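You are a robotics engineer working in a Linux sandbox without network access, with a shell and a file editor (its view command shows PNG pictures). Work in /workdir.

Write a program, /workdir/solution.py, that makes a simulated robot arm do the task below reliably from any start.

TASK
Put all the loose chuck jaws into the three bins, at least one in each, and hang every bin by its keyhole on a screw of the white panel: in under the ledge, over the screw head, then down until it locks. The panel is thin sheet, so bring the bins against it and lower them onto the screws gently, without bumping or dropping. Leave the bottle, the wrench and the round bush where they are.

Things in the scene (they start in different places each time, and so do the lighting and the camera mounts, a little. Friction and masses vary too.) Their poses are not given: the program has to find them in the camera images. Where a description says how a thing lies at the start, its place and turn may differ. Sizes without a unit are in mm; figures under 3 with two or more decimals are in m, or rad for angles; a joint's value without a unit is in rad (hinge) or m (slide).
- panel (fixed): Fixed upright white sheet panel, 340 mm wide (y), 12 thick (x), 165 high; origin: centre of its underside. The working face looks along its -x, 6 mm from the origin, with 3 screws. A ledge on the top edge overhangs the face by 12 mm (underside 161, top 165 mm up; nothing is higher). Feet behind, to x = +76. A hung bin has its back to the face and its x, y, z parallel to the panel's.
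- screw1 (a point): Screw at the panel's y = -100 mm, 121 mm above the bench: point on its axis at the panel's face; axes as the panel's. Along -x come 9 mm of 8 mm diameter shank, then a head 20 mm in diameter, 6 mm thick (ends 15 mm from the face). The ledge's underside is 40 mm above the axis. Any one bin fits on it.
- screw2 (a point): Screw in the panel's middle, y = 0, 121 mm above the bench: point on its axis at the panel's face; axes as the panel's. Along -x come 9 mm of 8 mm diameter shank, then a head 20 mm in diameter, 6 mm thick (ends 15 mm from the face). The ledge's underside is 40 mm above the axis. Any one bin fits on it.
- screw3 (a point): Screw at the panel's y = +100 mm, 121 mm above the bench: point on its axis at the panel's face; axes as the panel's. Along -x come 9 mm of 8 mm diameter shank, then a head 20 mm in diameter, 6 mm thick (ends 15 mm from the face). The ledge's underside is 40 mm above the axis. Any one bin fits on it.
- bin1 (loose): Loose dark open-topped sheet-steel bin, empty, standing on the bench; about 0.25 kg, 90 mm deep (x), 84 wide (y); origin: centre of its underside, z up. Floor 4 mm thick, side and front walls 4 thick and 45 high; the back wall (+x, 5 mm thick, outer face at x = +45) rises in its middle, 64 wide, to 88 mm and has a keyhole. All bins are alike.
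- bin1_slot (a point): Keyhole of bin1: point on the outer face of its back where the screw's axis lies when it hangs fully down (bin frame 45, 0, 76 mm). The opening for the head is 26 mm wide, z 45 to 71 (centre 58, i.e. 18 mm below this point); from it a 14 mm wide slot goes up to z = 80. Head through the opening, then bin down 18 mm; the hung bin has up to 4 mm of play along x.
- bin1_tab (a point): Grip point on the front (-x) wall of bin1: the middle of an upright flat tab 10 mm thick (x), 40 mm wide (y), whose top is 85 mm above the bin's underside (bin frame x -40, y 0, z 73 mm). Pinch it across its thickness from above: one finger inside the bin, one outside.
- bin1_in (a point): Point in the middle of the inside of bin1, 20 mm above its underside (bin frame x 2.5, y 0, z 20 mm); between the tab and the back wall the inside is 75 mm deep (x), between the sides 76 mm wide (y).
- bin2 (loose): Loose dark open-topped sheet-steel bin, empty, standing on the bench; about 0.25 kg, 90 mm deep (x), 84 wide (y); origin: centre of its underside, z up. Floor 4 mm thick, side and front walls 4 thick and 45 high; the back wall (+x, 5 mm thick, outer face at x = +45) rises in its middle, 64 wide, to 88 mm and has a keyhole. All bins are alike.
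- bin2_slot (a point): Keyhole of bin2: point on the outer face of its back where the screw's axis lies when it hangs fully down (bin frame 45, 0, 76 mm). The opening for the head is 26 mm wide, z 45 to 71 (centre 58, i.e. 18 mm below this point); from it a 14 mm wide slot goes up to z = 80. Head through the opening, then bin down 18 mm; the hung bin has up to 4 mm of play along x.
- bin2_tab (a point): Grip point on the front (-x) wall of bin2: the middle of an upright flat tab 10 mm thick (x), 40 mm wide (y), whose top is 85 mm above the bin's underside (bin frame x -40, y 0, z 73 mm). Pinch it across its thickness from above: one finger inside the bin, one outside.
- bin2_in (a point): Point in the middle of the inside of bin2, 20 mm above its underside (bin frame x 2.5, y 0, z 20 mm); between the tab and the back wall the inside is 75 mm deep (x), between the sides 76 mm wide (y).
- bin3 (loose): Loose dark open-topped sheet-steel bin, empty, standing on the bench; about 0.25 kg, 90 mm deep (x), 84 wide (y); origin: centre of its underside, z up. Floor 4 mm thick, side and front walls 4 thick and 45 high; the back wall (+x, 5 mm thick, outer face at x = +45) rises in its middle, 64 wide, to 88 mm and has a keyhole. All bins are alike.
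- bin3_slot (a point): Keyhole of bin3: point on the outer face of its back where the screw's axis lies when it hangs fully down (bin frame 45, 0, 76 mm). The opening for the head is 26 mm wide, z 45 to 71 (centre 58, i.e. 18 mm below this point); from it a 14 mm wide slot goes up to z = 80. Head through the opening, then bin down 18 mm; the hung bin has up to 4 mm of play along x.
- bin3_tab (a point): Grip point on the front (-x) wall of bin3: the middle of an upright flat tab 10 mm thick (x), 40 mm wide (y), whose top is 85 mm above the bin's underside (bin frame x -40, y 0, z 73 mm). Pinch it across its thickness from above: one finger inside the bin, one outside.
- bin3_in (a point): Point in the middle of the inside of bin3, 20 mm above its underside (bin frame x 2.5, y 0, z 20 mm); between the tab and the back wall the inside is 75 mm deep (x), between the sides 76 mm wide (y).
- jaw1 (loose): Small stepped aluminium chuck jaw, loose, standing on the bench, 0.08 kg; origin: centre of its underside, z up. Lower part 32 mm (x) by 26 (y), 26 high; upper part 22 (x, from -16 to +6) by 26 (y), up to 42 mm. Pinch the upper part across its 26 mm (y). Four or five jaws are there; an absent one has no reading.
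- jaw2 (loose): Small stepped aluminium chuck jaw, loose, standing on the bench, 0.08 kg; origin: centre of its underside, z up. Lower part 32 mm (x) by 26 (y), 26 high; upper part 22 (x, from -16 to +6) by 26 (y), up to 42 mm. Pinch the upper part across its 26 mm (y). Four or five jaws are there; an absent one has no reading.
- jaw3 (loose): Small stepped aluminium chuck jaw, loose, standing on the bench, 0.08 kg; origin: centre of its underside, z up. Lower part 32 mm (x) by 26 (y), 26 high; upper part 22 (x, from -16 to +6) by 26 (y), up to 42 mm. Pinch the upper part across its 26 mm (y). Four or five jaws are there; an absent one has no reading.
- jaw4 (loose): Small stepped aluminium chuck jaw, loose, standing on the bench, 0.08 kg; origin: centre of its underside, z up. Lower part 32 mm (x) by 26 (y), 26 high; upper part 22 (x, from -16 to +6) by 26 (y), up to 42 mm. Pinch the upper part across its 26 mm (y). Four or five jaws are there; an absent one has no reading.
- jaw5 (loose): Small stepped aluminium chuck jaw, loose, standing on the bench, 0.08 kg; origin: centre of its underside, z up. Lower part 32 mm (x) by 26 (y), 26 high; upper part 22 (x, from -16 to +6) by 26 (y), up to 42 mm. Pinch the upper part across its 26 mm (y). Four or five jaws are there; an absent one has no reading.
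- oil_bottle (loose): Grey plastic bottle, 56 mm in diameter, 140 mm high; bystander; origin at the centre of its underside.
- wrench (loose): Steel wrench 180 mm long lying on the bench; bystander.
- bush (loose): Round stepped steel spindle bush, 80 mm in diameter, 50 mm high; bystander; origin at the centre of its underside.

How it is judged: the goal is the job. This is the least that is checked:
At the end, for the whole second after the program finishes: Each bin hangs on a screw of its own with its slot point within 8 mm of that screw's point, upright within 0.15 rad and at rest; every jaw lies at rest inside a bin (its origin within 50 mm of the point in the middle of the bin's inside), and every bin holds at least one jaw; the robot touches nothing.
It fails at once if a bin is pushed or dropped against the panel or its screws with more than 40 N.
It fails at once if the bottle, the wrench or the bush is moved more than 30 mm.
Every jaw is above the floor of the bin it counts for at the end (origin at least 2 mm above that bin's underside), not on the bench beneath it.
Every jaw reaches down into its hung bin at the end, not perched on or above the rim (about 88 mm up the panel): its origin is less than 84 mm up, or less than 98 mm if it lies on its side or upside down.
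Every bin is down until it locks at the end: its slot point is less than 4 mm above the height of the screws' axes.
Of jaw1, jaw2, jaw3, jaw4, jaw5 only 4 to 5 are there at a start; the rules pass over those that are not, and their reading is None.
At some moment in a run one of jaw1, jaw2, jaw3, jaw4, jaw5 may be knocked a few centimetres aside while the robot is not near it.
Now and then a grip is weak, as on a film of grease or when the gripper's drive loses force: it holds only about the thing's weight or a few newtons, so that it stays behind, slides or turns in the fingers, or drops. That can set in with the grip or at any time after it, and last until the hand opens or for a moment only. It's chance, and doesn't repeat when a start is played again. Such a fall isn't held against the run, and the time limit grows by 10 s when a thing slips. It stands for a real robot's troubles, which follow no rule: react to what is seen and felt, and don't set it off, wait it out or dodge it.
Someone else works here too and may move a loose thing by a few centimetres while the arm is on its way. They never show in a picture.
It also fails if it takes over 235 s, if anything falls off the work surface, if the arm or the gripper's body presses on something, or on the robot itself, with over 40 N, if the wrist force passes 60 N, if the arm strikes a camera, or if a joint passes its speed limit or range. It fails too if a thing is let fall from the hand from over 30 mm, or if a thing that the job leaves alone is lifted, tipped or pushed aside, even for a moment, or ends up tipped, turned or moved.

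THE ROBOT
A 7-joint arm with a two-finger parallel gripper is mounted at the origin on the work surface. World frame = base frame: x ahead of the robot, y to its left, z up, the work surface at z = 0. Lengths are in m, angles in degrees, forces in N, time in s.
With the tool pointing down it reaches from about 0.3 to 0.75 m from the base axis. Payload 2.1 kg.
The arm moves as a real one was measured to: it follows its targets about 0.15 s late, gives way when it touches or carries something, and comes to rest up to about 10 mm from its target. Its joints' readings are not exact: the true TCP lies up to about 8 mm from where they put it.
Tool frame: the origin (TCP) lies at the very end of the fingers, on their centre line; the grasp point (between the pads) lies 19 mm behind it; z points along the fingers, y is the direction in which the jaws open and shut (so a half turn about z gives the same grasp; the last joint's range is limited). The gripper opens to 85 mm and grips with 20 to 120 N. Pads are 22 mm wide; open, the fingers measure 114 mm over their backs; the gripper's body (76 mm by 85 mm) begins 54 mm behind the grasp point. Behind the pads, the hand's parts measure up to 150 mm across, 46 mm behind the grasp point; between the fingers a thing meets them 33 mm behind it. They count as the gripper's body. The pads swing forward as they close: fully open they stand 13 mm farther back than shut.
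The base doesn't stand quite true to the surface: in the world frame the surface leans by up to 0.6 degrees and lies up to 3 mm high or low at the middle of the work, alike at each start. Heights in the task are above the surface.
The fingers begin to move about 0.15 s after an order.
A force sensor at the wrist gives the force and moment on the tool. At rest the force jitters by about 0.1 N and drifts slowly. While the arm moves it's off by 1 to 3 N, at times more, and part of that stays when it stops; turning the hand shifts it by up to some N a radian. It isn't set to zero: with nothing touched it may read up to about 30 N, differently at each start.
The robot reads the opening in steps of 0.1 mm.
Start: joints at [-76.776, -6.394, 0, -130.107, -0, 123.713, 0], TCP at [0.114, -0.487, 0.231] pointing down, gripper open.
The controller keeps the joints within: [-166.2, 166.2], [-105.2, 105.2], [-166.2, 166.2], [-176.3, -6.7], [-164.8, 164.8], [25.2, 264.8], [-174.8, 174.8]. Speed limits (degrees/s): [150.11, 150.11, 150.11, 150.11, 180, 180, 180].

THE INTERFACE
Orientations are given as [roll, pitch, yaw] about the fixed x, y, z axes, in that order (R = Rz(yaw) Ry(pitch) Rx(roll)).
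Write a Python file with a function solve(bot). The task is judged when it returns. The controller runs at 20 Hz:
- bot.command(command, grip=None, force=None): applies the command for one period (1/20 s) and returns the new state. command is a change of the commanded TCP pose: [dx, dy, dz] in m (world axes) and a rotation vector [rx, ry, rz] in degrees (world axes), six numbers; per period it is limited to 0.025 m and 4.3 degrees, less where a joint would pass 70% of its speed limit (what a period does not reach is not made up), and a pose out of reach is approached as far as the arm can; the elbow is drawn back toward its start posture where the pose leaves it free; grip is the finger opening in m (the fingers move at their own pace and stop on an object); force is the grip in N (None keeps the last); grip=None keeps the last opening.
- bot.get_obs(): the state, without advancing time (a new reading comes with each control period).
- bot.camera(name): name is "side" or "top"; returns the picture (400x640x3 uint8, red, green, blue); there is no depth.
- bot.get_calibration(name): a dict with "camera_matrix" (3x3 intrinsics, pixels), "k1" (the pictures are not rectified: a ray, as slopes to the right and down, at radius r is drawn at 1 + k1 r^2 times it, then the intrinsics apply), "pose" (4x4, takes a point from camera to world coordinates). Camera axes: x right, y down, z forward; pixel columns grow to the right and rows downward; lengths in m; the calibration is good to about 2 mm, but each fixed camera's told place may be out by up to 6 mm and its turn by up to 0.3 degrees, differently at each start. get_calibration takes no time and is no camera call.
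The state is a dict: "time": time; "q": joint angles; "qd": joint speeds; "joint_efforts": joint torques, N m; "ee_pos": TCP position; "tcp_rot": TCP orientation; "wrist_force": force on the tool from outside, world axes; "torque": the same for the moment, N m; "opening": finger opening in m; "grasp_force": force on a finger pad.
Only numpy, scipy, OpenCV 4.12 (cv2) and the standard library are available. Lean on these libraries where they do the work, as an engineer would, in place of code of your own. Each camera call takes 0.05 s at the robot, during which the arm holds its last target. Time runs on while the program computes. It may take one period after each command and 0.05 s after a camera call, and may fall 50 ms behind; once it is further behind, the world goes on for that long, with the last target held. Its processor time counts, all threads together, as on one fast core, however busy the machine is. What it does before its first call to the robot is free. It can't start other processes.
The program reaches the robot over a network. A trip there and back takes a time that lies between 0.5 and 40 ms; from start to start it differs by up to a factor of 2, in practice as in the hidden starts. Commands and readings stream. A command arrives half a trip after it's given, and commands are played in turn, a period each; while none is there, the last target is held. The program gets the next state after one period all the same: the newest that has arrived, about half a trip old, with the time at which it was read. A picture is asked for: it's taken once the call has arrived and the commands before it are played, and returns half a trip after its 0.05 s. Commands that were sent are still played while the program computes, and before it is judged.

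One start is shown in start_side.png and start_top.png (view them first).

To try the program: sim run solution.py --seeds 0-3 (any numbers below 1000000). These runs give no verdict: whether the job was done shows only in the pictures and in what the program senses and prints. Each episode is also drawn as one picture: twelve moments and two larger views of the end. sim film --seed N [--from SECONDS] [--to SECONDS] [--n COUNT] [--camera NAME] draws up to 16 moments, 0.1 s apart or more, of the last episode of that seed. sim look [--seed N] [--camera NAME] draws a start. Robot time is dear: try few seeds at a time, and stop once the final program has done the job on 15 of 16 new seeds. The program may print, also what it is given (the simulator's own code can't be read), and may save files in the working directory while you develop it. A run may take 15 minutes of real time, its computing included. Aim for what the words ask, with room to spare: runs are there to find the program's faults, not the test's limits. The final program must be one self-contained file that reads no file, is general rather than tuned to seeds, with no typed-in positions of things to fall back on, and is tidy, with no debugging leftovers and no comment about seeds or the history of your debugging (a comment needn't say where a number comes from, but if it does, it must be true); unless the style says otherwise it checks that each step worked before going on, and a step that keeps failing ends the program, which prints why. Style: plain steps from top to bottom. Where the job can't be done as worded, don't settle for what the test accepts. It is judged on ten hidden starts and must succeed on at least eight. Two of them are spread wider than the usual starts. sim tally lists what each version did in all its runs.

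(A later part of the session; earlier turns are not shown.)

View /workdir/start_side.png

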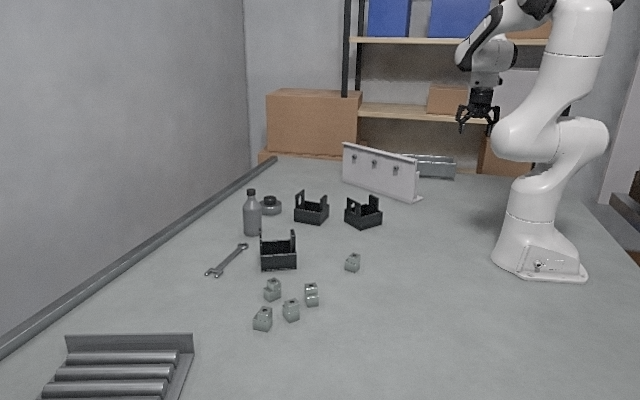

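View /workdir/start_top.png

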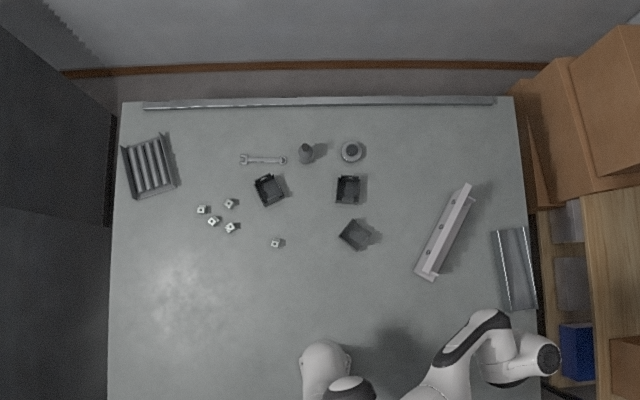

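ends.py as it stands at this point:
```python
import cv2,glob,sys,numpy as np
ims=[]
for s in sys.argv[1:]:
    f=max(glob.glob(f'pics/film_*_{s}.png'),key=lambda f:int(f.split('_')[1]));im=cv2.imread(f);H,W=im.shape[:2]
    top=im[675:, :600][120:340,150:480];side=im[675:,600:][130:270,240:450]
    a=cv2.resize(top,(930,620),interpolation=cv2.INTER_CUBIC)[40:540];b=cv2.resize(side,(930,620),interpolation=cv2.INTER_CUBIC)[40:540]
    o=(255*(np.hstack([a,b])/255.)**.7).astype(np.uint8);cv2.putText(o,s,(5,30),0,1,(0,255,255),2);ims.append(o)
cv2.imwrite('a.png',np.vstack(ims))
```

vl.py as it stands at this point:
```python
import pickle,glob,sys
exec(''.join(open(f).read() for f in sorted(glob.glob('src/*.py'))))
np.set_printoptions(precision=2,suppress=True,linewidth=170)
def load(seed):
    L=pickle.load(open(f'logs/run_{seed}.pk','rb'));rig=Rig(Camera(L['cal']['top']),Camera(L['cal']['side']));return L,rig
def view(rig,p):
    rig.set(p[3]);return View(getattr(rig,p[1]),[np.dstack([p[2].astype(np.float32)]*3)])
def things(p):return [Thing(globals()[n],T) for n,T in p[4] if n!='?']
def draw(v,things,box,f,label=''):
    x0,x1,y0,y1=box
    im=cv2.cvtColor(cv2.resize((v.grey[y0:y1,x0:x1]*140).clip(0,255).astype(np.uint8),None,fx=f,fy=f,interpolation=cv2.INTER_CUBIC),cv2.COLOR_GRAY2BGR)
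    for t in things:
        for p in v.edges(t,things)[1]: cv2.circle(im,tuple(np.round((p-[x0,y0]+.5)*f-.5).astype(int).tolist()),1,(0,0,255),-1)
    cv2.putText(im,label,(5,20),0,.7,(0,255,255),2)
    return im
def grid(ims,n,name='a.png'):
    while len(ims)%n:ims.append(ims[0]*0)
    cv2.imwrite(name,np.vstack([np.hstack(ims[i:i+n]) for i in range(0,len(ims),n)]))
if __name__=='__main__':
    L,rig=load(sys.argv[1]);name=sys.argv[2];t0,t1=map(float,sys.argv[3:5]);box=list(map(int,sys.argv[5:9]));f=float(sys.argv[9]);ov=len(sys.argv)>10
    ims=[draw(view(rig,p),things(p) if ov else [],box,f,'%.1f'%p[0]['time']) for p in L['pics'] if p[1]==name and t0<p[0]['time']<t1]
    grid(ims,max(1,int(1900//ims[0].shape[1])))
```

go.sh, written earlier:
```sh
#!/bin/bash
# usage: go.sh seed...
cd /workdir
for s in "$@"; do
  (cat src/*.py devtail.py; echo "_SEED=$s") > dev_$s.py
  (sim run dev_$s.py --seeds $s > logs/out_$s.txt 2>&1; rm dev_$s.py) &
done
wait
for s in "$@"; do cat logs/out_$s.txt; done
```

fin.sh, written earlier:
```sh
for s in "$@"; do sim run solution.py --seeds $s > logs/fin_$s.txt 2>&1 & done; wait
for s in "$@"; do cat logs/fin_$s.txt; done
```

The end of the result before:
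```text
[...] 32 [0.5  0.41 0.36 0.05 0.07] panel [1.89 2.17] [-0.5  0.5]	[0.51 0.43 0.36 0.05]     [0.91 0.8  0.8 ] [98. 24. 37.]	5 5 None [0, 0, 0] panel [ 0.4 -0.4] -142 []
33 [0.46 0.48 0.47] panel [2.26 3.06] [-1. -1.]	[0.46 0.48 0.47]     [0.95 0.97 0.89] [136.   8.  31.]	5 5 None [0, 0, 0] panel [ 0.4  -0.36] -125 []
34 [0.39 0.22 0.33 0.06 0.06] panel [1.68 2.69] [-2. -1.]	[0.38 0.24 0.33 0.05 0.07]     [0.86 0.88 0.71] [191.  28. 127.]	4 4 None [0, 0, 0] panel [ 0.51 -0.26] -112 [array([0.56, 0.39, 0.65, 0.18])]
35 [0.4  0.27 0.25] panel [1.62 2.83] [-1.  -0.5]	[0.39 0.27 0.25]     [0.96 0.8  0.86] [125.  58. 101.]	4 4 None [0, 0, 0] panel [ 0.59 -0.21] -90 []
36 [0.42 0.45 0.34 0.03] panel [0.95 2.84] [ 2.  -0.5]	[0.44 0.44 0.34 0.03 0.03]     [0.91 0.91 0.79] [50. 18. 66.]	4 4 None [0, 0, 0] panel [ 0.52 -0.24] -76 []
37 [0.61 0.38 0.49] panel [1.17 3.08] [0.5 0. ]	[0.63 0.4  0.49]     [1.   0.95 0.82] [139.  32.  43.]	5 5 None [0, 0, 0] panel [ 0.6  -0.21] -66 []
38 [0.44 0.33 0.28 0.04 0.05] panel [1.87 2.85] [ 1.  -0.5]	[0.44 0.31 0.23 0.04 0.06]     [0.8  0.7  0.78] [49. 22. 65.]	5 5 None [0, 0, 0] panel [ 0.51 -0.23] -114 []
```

```bash
cd /workdir; md5sum solution.py; sh fin.sh 130 131 132 133; python ends.py 130 131 132 133
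```

View /workdir/a.png

```text
2a8331446de559530cf29f5ef6a9acce  solution.py
seed 130: ran (140.18 s, 6.12 s of it while the program computed)
  peaks (forces smoothed over 0.04 s; joint_speed as a share of its limit): {'wrist_N': 8.5, 'joint_speed': 0.61}; upsets: ['bin1 was moved 34 mm at 3.7 s', 'jaw1 knocked at 36.7 s']
  printed:
    Done: three bins hang on the panel, with [1, 2, 1] jaws in them.
seed 130 drawn, picture: /workdir/pics/film_93_130.png
1 run
seed 131: ran (163.24 s, 7.3 s of it while the program computed)
  peaks (forces smoothed over 0.04 s; joint_speed as a share of its limit): {'wrist_N': 7.24, 'joint_speed': 0.59}; upsets: ['jaw2 knocked at 53.1 s']
  printed:
    Starting again: the grip gave way
    Done: three bins hang on the panel, with [1, 2, 2] jaws in them.
seed 131 drawn, picture: /workdir/pics/film_91_131.png
1 run
seed 132: ran (169.33 s, 8.08 s of it while the program computed)
  peaks (forces smoothed over 0.04 s; joint_speed as a share of its limit): {'wrist_N': 9.22, 'joint_speed': 0.59}
  printed:
    Starting again: the grip gave way
    Done: three bins hang on the panel, with [2, 2, 1] jaws in them.
seed 132 drawn, picture: /workdir/pics/film_92_132.png
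1 run
seed 133: ran (9.42 s, 2.25 s of it while the program computed)
  peaks (forces smoothed over 0.04 s; joint_speed as a share of its limit): {'wrist_N': 60.72, 'joint_speed': 0.38}; upsets: ['bin1 was moved 21 mm at 4.2 s']
  printed:
    Stopped: the hand ran into something
seed 133 drawn, picture: /workdir/pics/film_90_133.png
1 run
```

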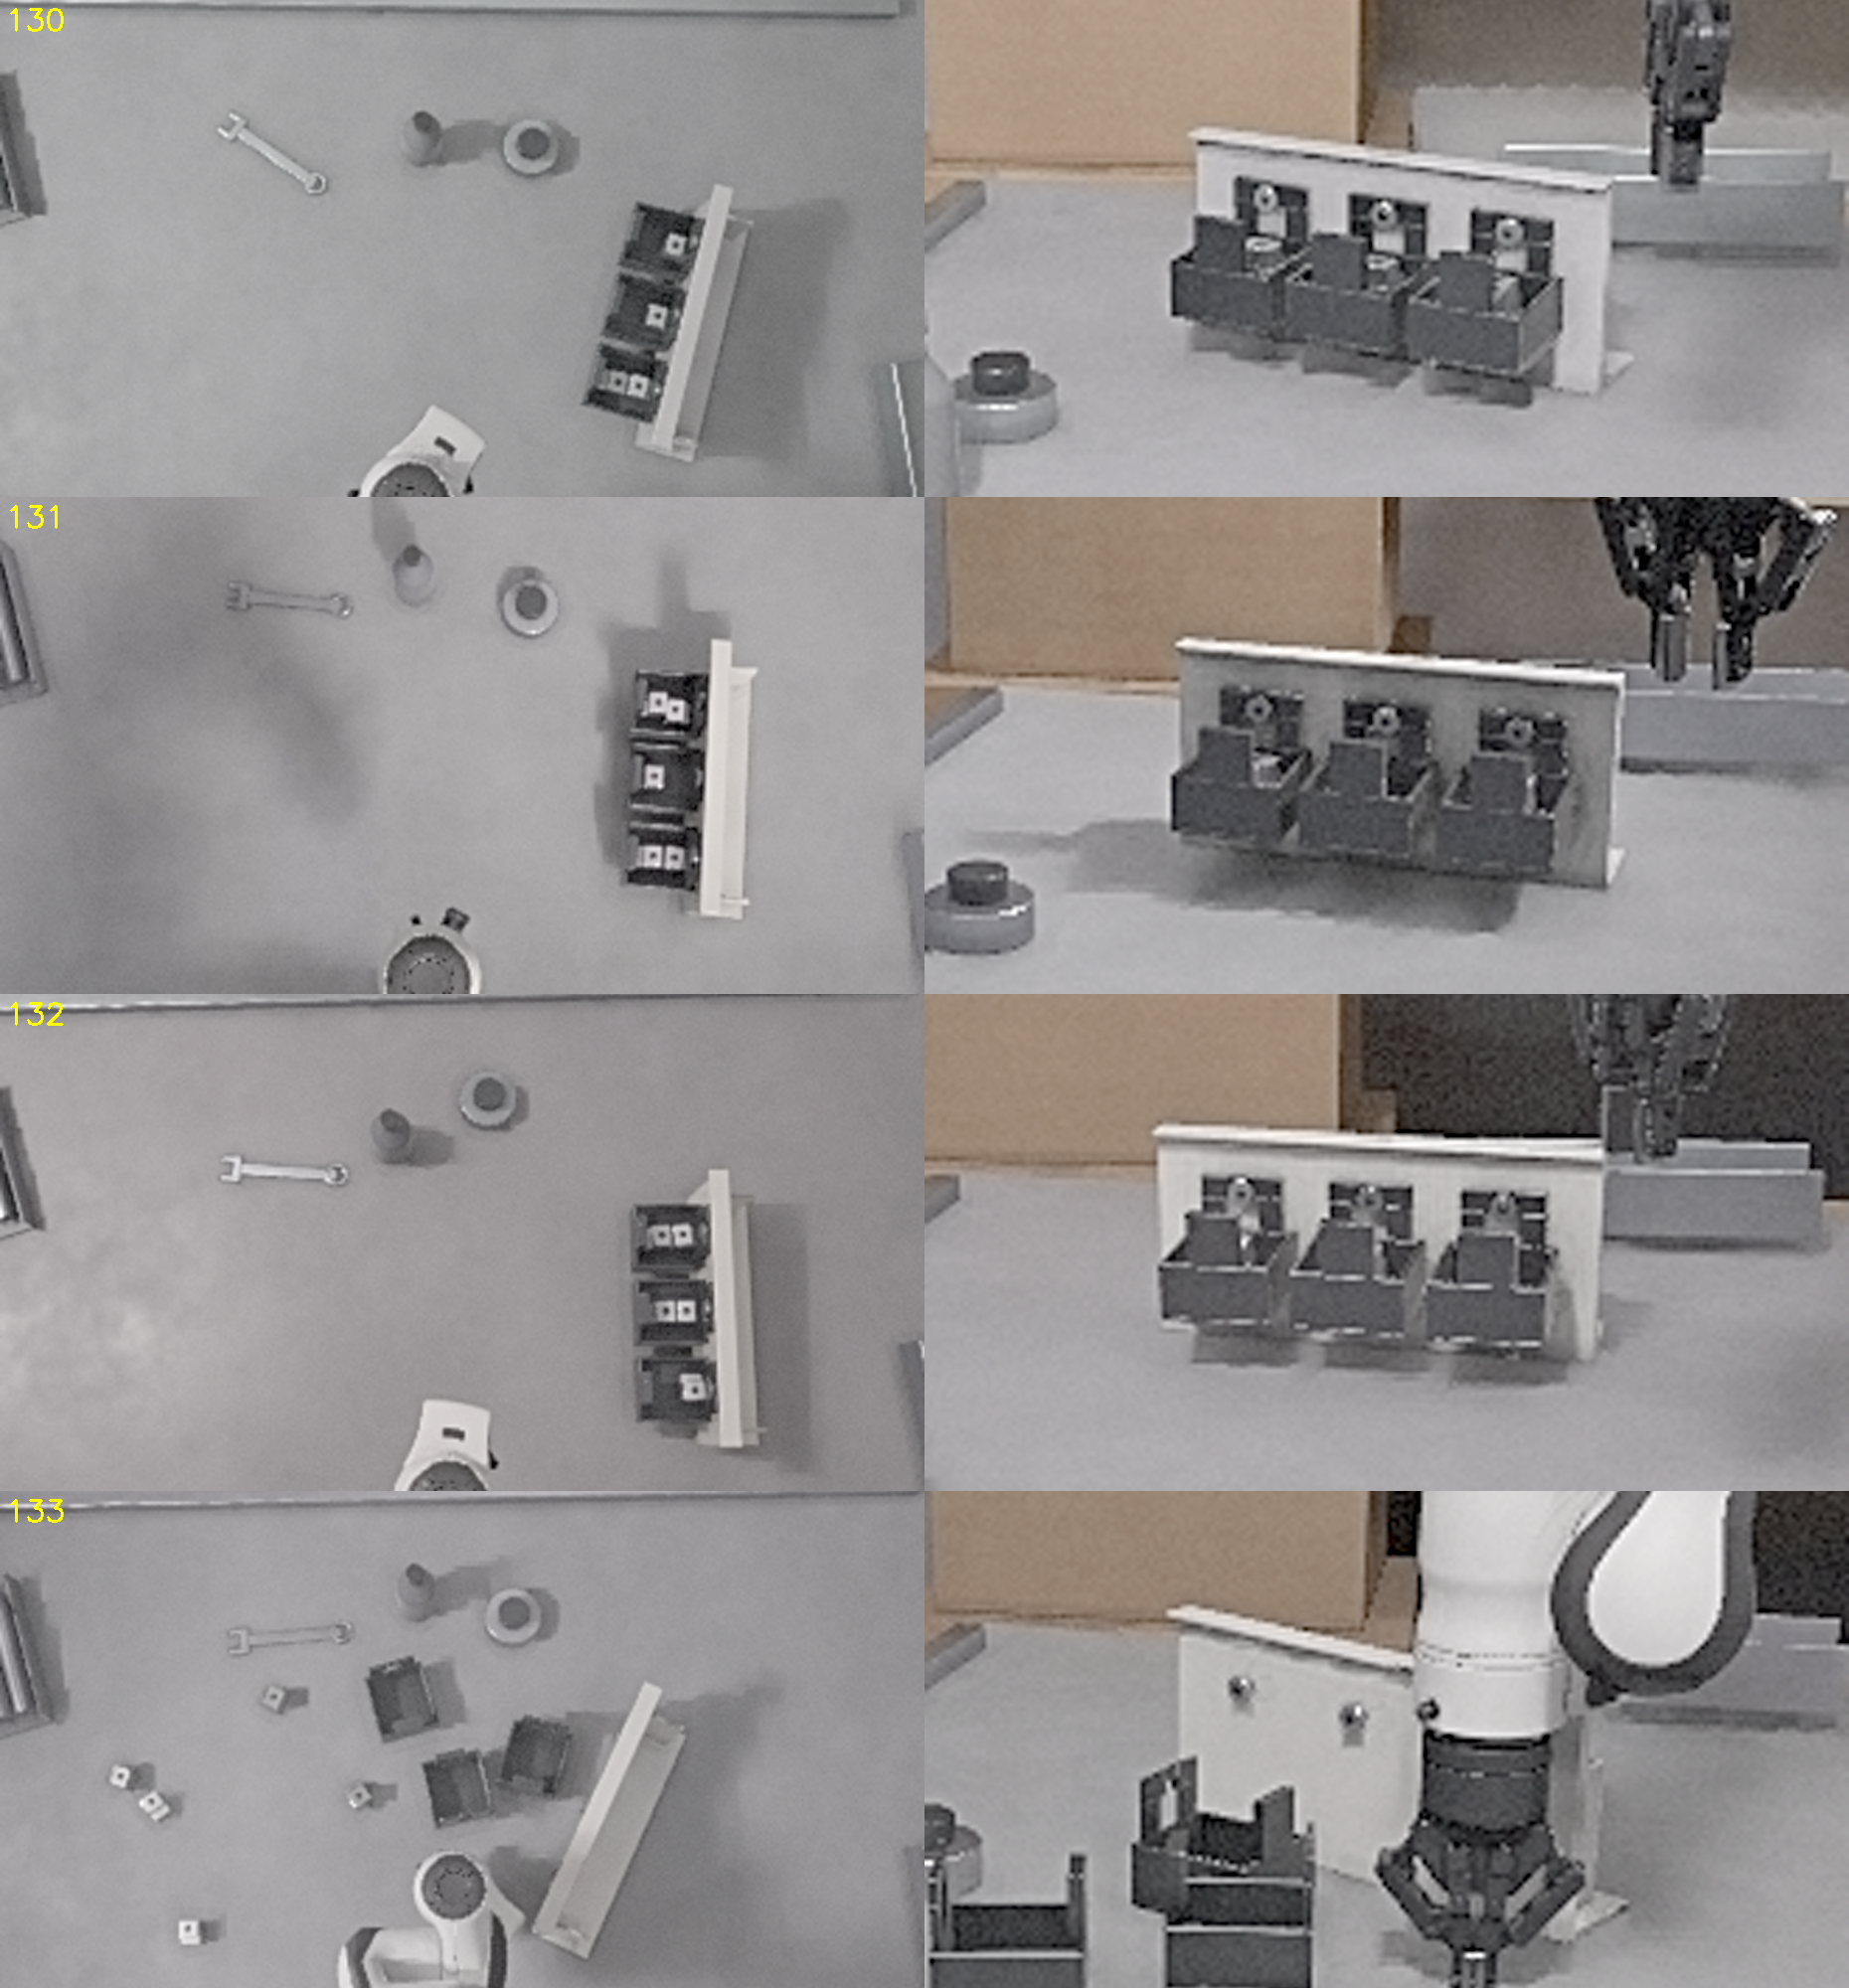

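```bash
cd /workdir; export OMP_NUM_THREADS=1; cat > stoptail.py <<'E'

def look(arm, scene):
    raise Failed("end of test")
E
EXTRA=stoptail.py ./go.sh 133; cat > t29.py <<'E'
from vl import *
L,rig=load(sys.argv[1]);lg=L['log'];F0=np.array(lg[0][0]['wrist_force'])
for l in lg:
    if float(sys.argv[2])<l[0]['time']<float(sys.argv[3]):
        rig.set(l[4]);print(round(l[0]['time'],2),'tcp',rig.tcp(np.array(l[0]['q'])*DEG)[:3,3]*1e3,'goal z',round(l[1][2,3]*1e3,1),'sent',round(l[2][2,3]*1e3,1),np.array(l[0]['wrist_force'])-F0)
E
python t29.py 133 7 9.6
```

```text
seed 133: stopped at 9.32 s: the force at the wrist passed 60 N (9.32 s, 2.24 s of it while the program computed)
  peaks (forces smoothed over 0.04 s; joint_speed as a share of its limit): {'wrist_N': 71.08, 'joint_speed': 0.38}; upsets: ['bin1 was moved 21 mm at 4.2 s']
  printed:
    [0.4  0.32 0.36 0.03] panel [1.29 2.77] [-1.  -1.5]
seed 133 drawn, picture: /workdir/pics/film_94_133.png
1 run
Traceback (most recent call last):
  File "/workdir/t29.py", line 2, in <module>
    L,rig=load(sys.argv[1]);lg=L['log'];F0=np.array(lg[0][0]['wrist_force'])
          ~~~~^^^^^^^^^^^^^
  File "/workdir/vl.py", line 5, in load
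    L=pickle.load(open(f'logs/run_{seed}.pk','rb'));rig=Rig(Camera(L['cal']['top']),Camera(L['cal']['side']));return L,rig
                  ~~~~^^^^^^^^^^^^^^^^^^^^^^^^^^^^
FileNotFoundError: [Errno 2] No such file or directory: 'logs/run_133.pk'
```

```bash
cd /workdir; export OMP_NUM_THREADS=1; cat > stoptail.py <<'E'

_st=Arm.step
def _s(self,goal,grip=None,force=None):
    _st(self,goal,grip,force)
    if not hasattr(self,'F0'):self.F0=self.force
    if self.state['time']>7.2:print(round(self.state['time'],2),'tcp',self.tcp[:3,3]*1e3,'goal',round(goal[2,3]*1e3,1),'sent',round(self.sent[2,3]*1e3,1),self.force-self.F0,flush=True)
    if np.linalg.norm(self.force-self.F0)>35 or self.state['time']>10:raise Failed('end of test')
Arm.step=_s
E
EXTRA=stoptail.py ./go.sh 133; python t29.py 9 10.9 12.2;  python t29.py 51 13.2 14.4
```

```text
seed 133: ran (9.58 s, 2.41 s of it while the program computed)
  peaks (forces smoothed over 0.04 s; joint_speed as a share of its limit): {'wrist_N': 78.95, 'joint_speed': 0.38}; upsets: ['bin1 was moved 21 mm at 4.4 s']
  printed:
    [0.4  0.32 0.36 0.03] panel [1.29 2.77] [-1.  -1.5]
    7.25 tcp [384.37 -14.59  16.84] goal 15.5 sent 12.6 [0.15 0.   0.11]
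    7.3 tcp [384.45 -14.52  16.85] goal 15.0 sent 12.4 [ 0.16 -0.15  0.02]
    7.35 tcp [384.45 -14.48  16.63] goal 14.5 sent 11.6 [ 0.19 -0.13  0.15]
    7.4 tcp [384.53 -14.57  16.18] goal 14.0 sent 10.9 [-0.01 -0.18  0.03]
    7.45 tcp [384.74 -14.74  15.59] goal 13.5 sent 10.1 [ 0.11 -0.37 -0.03]
    7.5 tcp [384.9  -14.93  14.83] goal 13.0 sent 9.4 [ 0.29 -0.15  0.15]
    7.55 tcp [385.15 -15.01  14.  ] goal 12.5 sent 8.8 [ 0.21 -0.15  0.14]
    7.6 tcp [385.38 -15.03  13.12] goal 12.0 sent 8.2 [0.21 0.17 0.14]
    7.65 tcp [385.6  -14.97  12.25] goal 11.5 sent 7.8 [ 0.44  0.17 -0.14]
    7.7 tcp [385.55 -14.82  11.33] goal 11.0 sent 9.8 [-0.17  0.17 -0.13]
    7.75 tcp [385.36 -14.72  10.47] goal 10.5 sent 12.8 [ 0.13 -0.04 -0.05]
    7.8 tcp [385.   -14.77   9.91] goal 10.0 sent 14.9 [-0.1   0.15 -0.45]
    7.85 tcp [384.8  -14.95   9.79] goal 9.5 sent 13.9 [0.47 0.1  0.05]
    7.9 tcp [384.75 -15.05   9.73] goal 9.0 sent 9.6 [ 0.13 -0.03  0.27]
    7.95 tcp [384.66 -15.15   9.65] goal 8.5 sent 5.7 [0.2  0.2  0.15]
    8.0 tcp [384.65 -15.24   9.61] goal 8.0 sent 5.1 [-0.12 -0.03  0.1 ]
    8.05 tcp [384.84 -15.25   9.51] goal 7.5 sent 4.4 [-0.15  0.    0.3 ]
    8.1 tcp [385.11 -15.14   9.11] goal 7.0 sent 3.7 [0.21 0.04 0.37]
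    8.15 tcp [385.18 -15.02   8.43] goal 6.5 sent 2.9 [ 0.43 -0.21  0.36]
    8.2 tcp [385.18 -14.91   7.57] goal 6.0 sent 2.2 [ 0.43 -0.18  0.15]
    8.25 tcp [385.16 -14.84   6.64] goal 5.5 sent 1.6 [0.38 0.19 0.19]
    8.3 tcp [385.04 -14.79   5.68] goal 5.0 sent 1.4 [0.26 0.08 0.18]
    8.35 tcp [384.8  -14.82   4.77] goal 4.5 sent 1.1 [0.07 0.05 0.1 ]
    8.4 tcp [384.66 -14.86   4.02] goal 4.0 sent 3.3 [-0.2  -0.06 -0.18]
    8.45 tcp [384.81 -14.87   3.47] goal 3.5 sent 5.0 [ 0.09 -0.1   0.1 ]
    8.5 tcp [384.98 -14.92   3.23] goal 3.0 sent 6.1 [ 0.43 -0.11  0.11]
    8.55 tcp [384.97 -15.08   3.19] goal 2.5 sent 4.5 [ 0.23 -0.17 -0.04]
    8.6 tcp [384.88 -15.32   3.12] goal 2.0 sent 0.2 [ 0.24 -0.14  0.18]
    8.65 tcp [385.   -15.54   3.1 ] goal 1.5 sent -1.4 [ 0.13 -0.07  0.23]
    8.7 tcp [385.05 -15.7    2.96] goal 1.0 sent -2.0 [ 0.03 -0.01  0.48]
    8.75 tcp [385.1  -15.67   2.59] goal 0.5 sent -2.9 [-0.19  0.05  0.62]
    8.8 tcp [385.15 -15.52   1.91] goal 0.0 sent -3.7 [0.11 0.26 1.04]
    8.85 tcp [385.29 -15.46   1.84] goal -0.5 sent -4.4 [-6.48 -1.82 13.9 ]
    8.9 tcp [385.29 -15.49   1.82] goal 1.8 sent 5.2 [-6.66 -0.01 15.5 ]
    8.95 tcp [385.29 -15.45   1.84] goal 1.8 sent 5.4 [-6.49 -0.03 14.82]
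    9.0 tcp [385.18 -15.47   1.93] goal 4.1 sent 18.3 [-0.35 -0.45  1.47]
    9.05 tcp [385.22 -15.51   1.98] goal 8.6 sent 26.8 [-0.27 -0.05  0.24]
    9.1 tcp [385.52 -15.67   2.85] goal 15.3 sent 37.5 [ 0.21  0.36 -1.64]
    9.15 tcp [386.05 -16.18   5.68] goal 24.3 sent 50.3 [ 0.22  0.26 -2.21]
    9.2 tcp [386.81 -17.14  11.04] goal 3.8 sent 32.1 [ 0.24 -0.36 -1.93]
    9.25 tcp [387.75 -18.22  19.11] goal 2.0 sent 14.1 [ 0.32 -0.46 -1.26]
    9.3 tcp [389.81 -18.96  27.26] goal 0.1 sent -4.0 [-0.11 -1.22  2.47]
    9.35 tcp [391.26 -18.76  30.87] goal -1.8 sent -6.9 [ 0.73 -0.95  4.43]
    9.4 tcp [390.31 -18.01  28.24] goal -3.6 sent -8.8 [-0.56 -0.01  3.17]
    9.45 tcp [388.84 -17.18  21.21] goal -3.6 sent -3.2 [0.32 0.28 1.29]
    9.5 tcp [387.11 -16.42  12.19] goal -3.6 sent -6.0 [0.03 1.04 0.12]
    9.55 tcp [385.91 -15.96   3.76] goal -3.6 sent -6.3 [-1.2  -0.   -0.92]
    Stopped: the hand ran into something
seed 133 drawn, picture: /workdir/pics/film_95_133.png
1 run
10.92 tcp [385.12  74.87   9.88] goal z 9.5 sent 3.4 [ 0.24 -0.34 -0.07]
10.97 tcp [385.17  74.94   9.06] goal z 9.0 sent 5.8 [ 0.05 -0.15  0.17]
11.02 tcp [385.13  74.93   8.38] goal z 8.5 sent 8.2 [ 0.01  0.02 -0.29]
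11.07 tcp [385.09  74.87   8.12] goal z 8.0 sent 9.3 [-0.22 -0.07 -0.54]
11.12 tcp [385.06  74.81   8.09] goal z 7.5 sent 6.8 [-0.29 -0.19 -0.01]
11.17 tcp [385.06  74.76   8.07] goal z 7.0 sent 2.3 [ 0.01 -0.17  0.13]
11.22 tcp [385.04  74.76   8.06] goal z 6.5 sent 0.2 [-0.03 -0.2   0.08]
11.27 tcp [385.01  74.73   8.02] goal z 6.0 sent -0.5 [ 0.07 -0.19  0.12]
11.32 tcp [384.93  74.78   7.79] goal z 5.5 sent -1.2 [ 0.05 -0.2   0.18]
11.37 tcp [385.04  74.87   7.29] goal z 5.0 sent -2.0 [ 0.13 -0.38  0.22]
11.42 tcp [385.07  74.98   6.53] goal z 4.5 sent -2.8 [ 0.08 -0.34  0.09]
11.47 tcp [385.09  75.06   5.65] goal z 4.0 sent -3.5 [-6.57 -1.98 25.28]
11.52 tcp [385.23  75.04   5.73] goal z 5.7 sent 5.4 [-4.91 -0.63 11.14]
11.57 tcp [385.2   75.03   5.73] goal z 5.7 sent 5.1 [-5.29 -0.54 10.44]
11.62 tcp [385.04  75.02   5.76] goal z 7.9 sent 18.9 [-1.77 -0.09  3.89]
11.67 tcp [385.05  75.02   5.83] goal z 12.4 sent 27.2 [-0.8   0.12  1.89]
11.72 tcp [385.22  74.91   6.47] goal z 19.2 sent 37.8 [-0.3  -0.39 -1.7 ]
11.77 tcp [385.7   74.61   8.99] goal z 28.2 sent 50.5 [ 0.12  0.06 -1.9 ]
11.82 tcp [386.47  74.03  14.  ] goal z 37.2 sent 56.1 [-0.41  0.04 -1.84]
11.87 tcp [387.5   73.3   21.85] goal z 43.9 sent 55.6 [-0.44 -0.52 -0.41]
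11.92 tcp [388.3   72.59  31.91] goal z 48.4 sent 56.1 [ 0.21 -0.22  0.07]
11.97 tcp [388.38  72.14  42.33] goal z 50.7 sent 54.4 [ 0.72 -0.2   1.77]
12.02 tcp [387.6   71.99  51.09] goal z 53.0 sent 60.3 [ 0.97 -0.59  2.26]
12.07 tcp [386.21  72.12  57.02] goal z 57.8 sent 71.7 [ 0.25 -0.33  1.21]
12.12 tcp [384.75  72.46  60.34] goal z 64.9 sent 82.1 [-0.53  0.51 -0.49]
12.17 tcp [384.33  72.92  63.03] goal z 74.4 sent 96.0 [-0.92 -0.14 -1.73]
13.22 tcp [369.43 -75.01   8.26] goal z 7.0 sent 3.2 [0.15 0.2  0.1 ]
13.27 tcp [369.45 -74.97   8.26] goal z 6.5 sent 2.5 [-0.02  0.12  0.27]
13.32 tcp [369.49 -74.92   8.1 ] goal z 6.0 sent 1.8 [-0.06  0.13  0.34]
13.37 tcp [369.77 -74.97   7.74] goal z 5.5 sent 1.0 [-0.28  0.23  0.48]
13.42 tcp [369.95 -75.01   7.11] goal z 5.0 sent 0.3 [-0.26  0.35  0.31]
13.47 tcp [370.1  -75.04   6.29] goal z 4.5 sent -0.4 [-0.11  0.31  0.36]
13.52 tcp [370.35 -75.07   5.43] goal z 4.0 sent -1.1 [-0.39  0.29  0.01]
13.57 tcp [370.55 -75.11   4.49] goal z 3.5 sent -1.4 [-0.44 -0.06 -0.36]
13.62 tcp [370.67 -75.11   3.55] goal z 3.0 sent -1.5 [-0.27  0.04  0.14]
13.67 tcp [370.73 -75.11   2.88] goal z 2.5 sent 2.0 [-7.33  2.2  21.45]
13.72 tcp [370.73 -75.11   2.89] goal z 2.9 sent 8.6 [-4.62  1.47  9.84]
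13.77 tcp [370.64 -75.11   2.93] goal z 2.9 sent 8.5 [-2.26  0.68  6.6 ]
13.82 tcp [370.43 -75.08   3.08] goal z 5.1 sent 19.4 [ 0.04 -0.    0.28]
13.87 tcp [370.   -75.07   3.25] goal z 9.6 sent 27.7 [-0.59  0.09 -0.61]
13.92 tcp [370.08 -75.22   4.37] goal z 16.4 sent 38.2 [-0.15  0.45 -1.57]
13.97 tcp [370.48 -75.52   7.43] goal z 25.4 sent 50.9 [-0.25  0.38 -1.55]
14.02 tcp [371.19 -76.13  13.  ] goal z 34.4 sent 56.5 [ 0.06  0.65 -2.38]
14.07 tcp [371.95 -76.94  21.24] goal z 41.1 sent 56.0 [-0.06  0.31 -1.72]
14.12 tcp [372.43 -77.75  31.48] goal z 45.6 sent 56.3 [-0.27  0.27 -0.32]
14.17 tcp [372.19 -78.22  41.63] goal z 47.9 sent 54.5 [0.67 0.43 0.73]
14.22 tcp [371.3  -78.15  49.89] goal z 50.4 sent 60.7 [0.33 0.29 1.24]
14.27 tcp [369.98 -77.64  55.27] goal z 55.3 sent 72.3 [-0.21 -0.27  1.  ]
14.32 tcp [368.9  -77.02  58.38] goal z 62.8 sent 82.8 [-0.64 -0.16  0.35]
14.37 tcp [369.34 -76.79  61.32] goal z 72.7 sent 98.2 [-0.93  0.5  -1.03]
```

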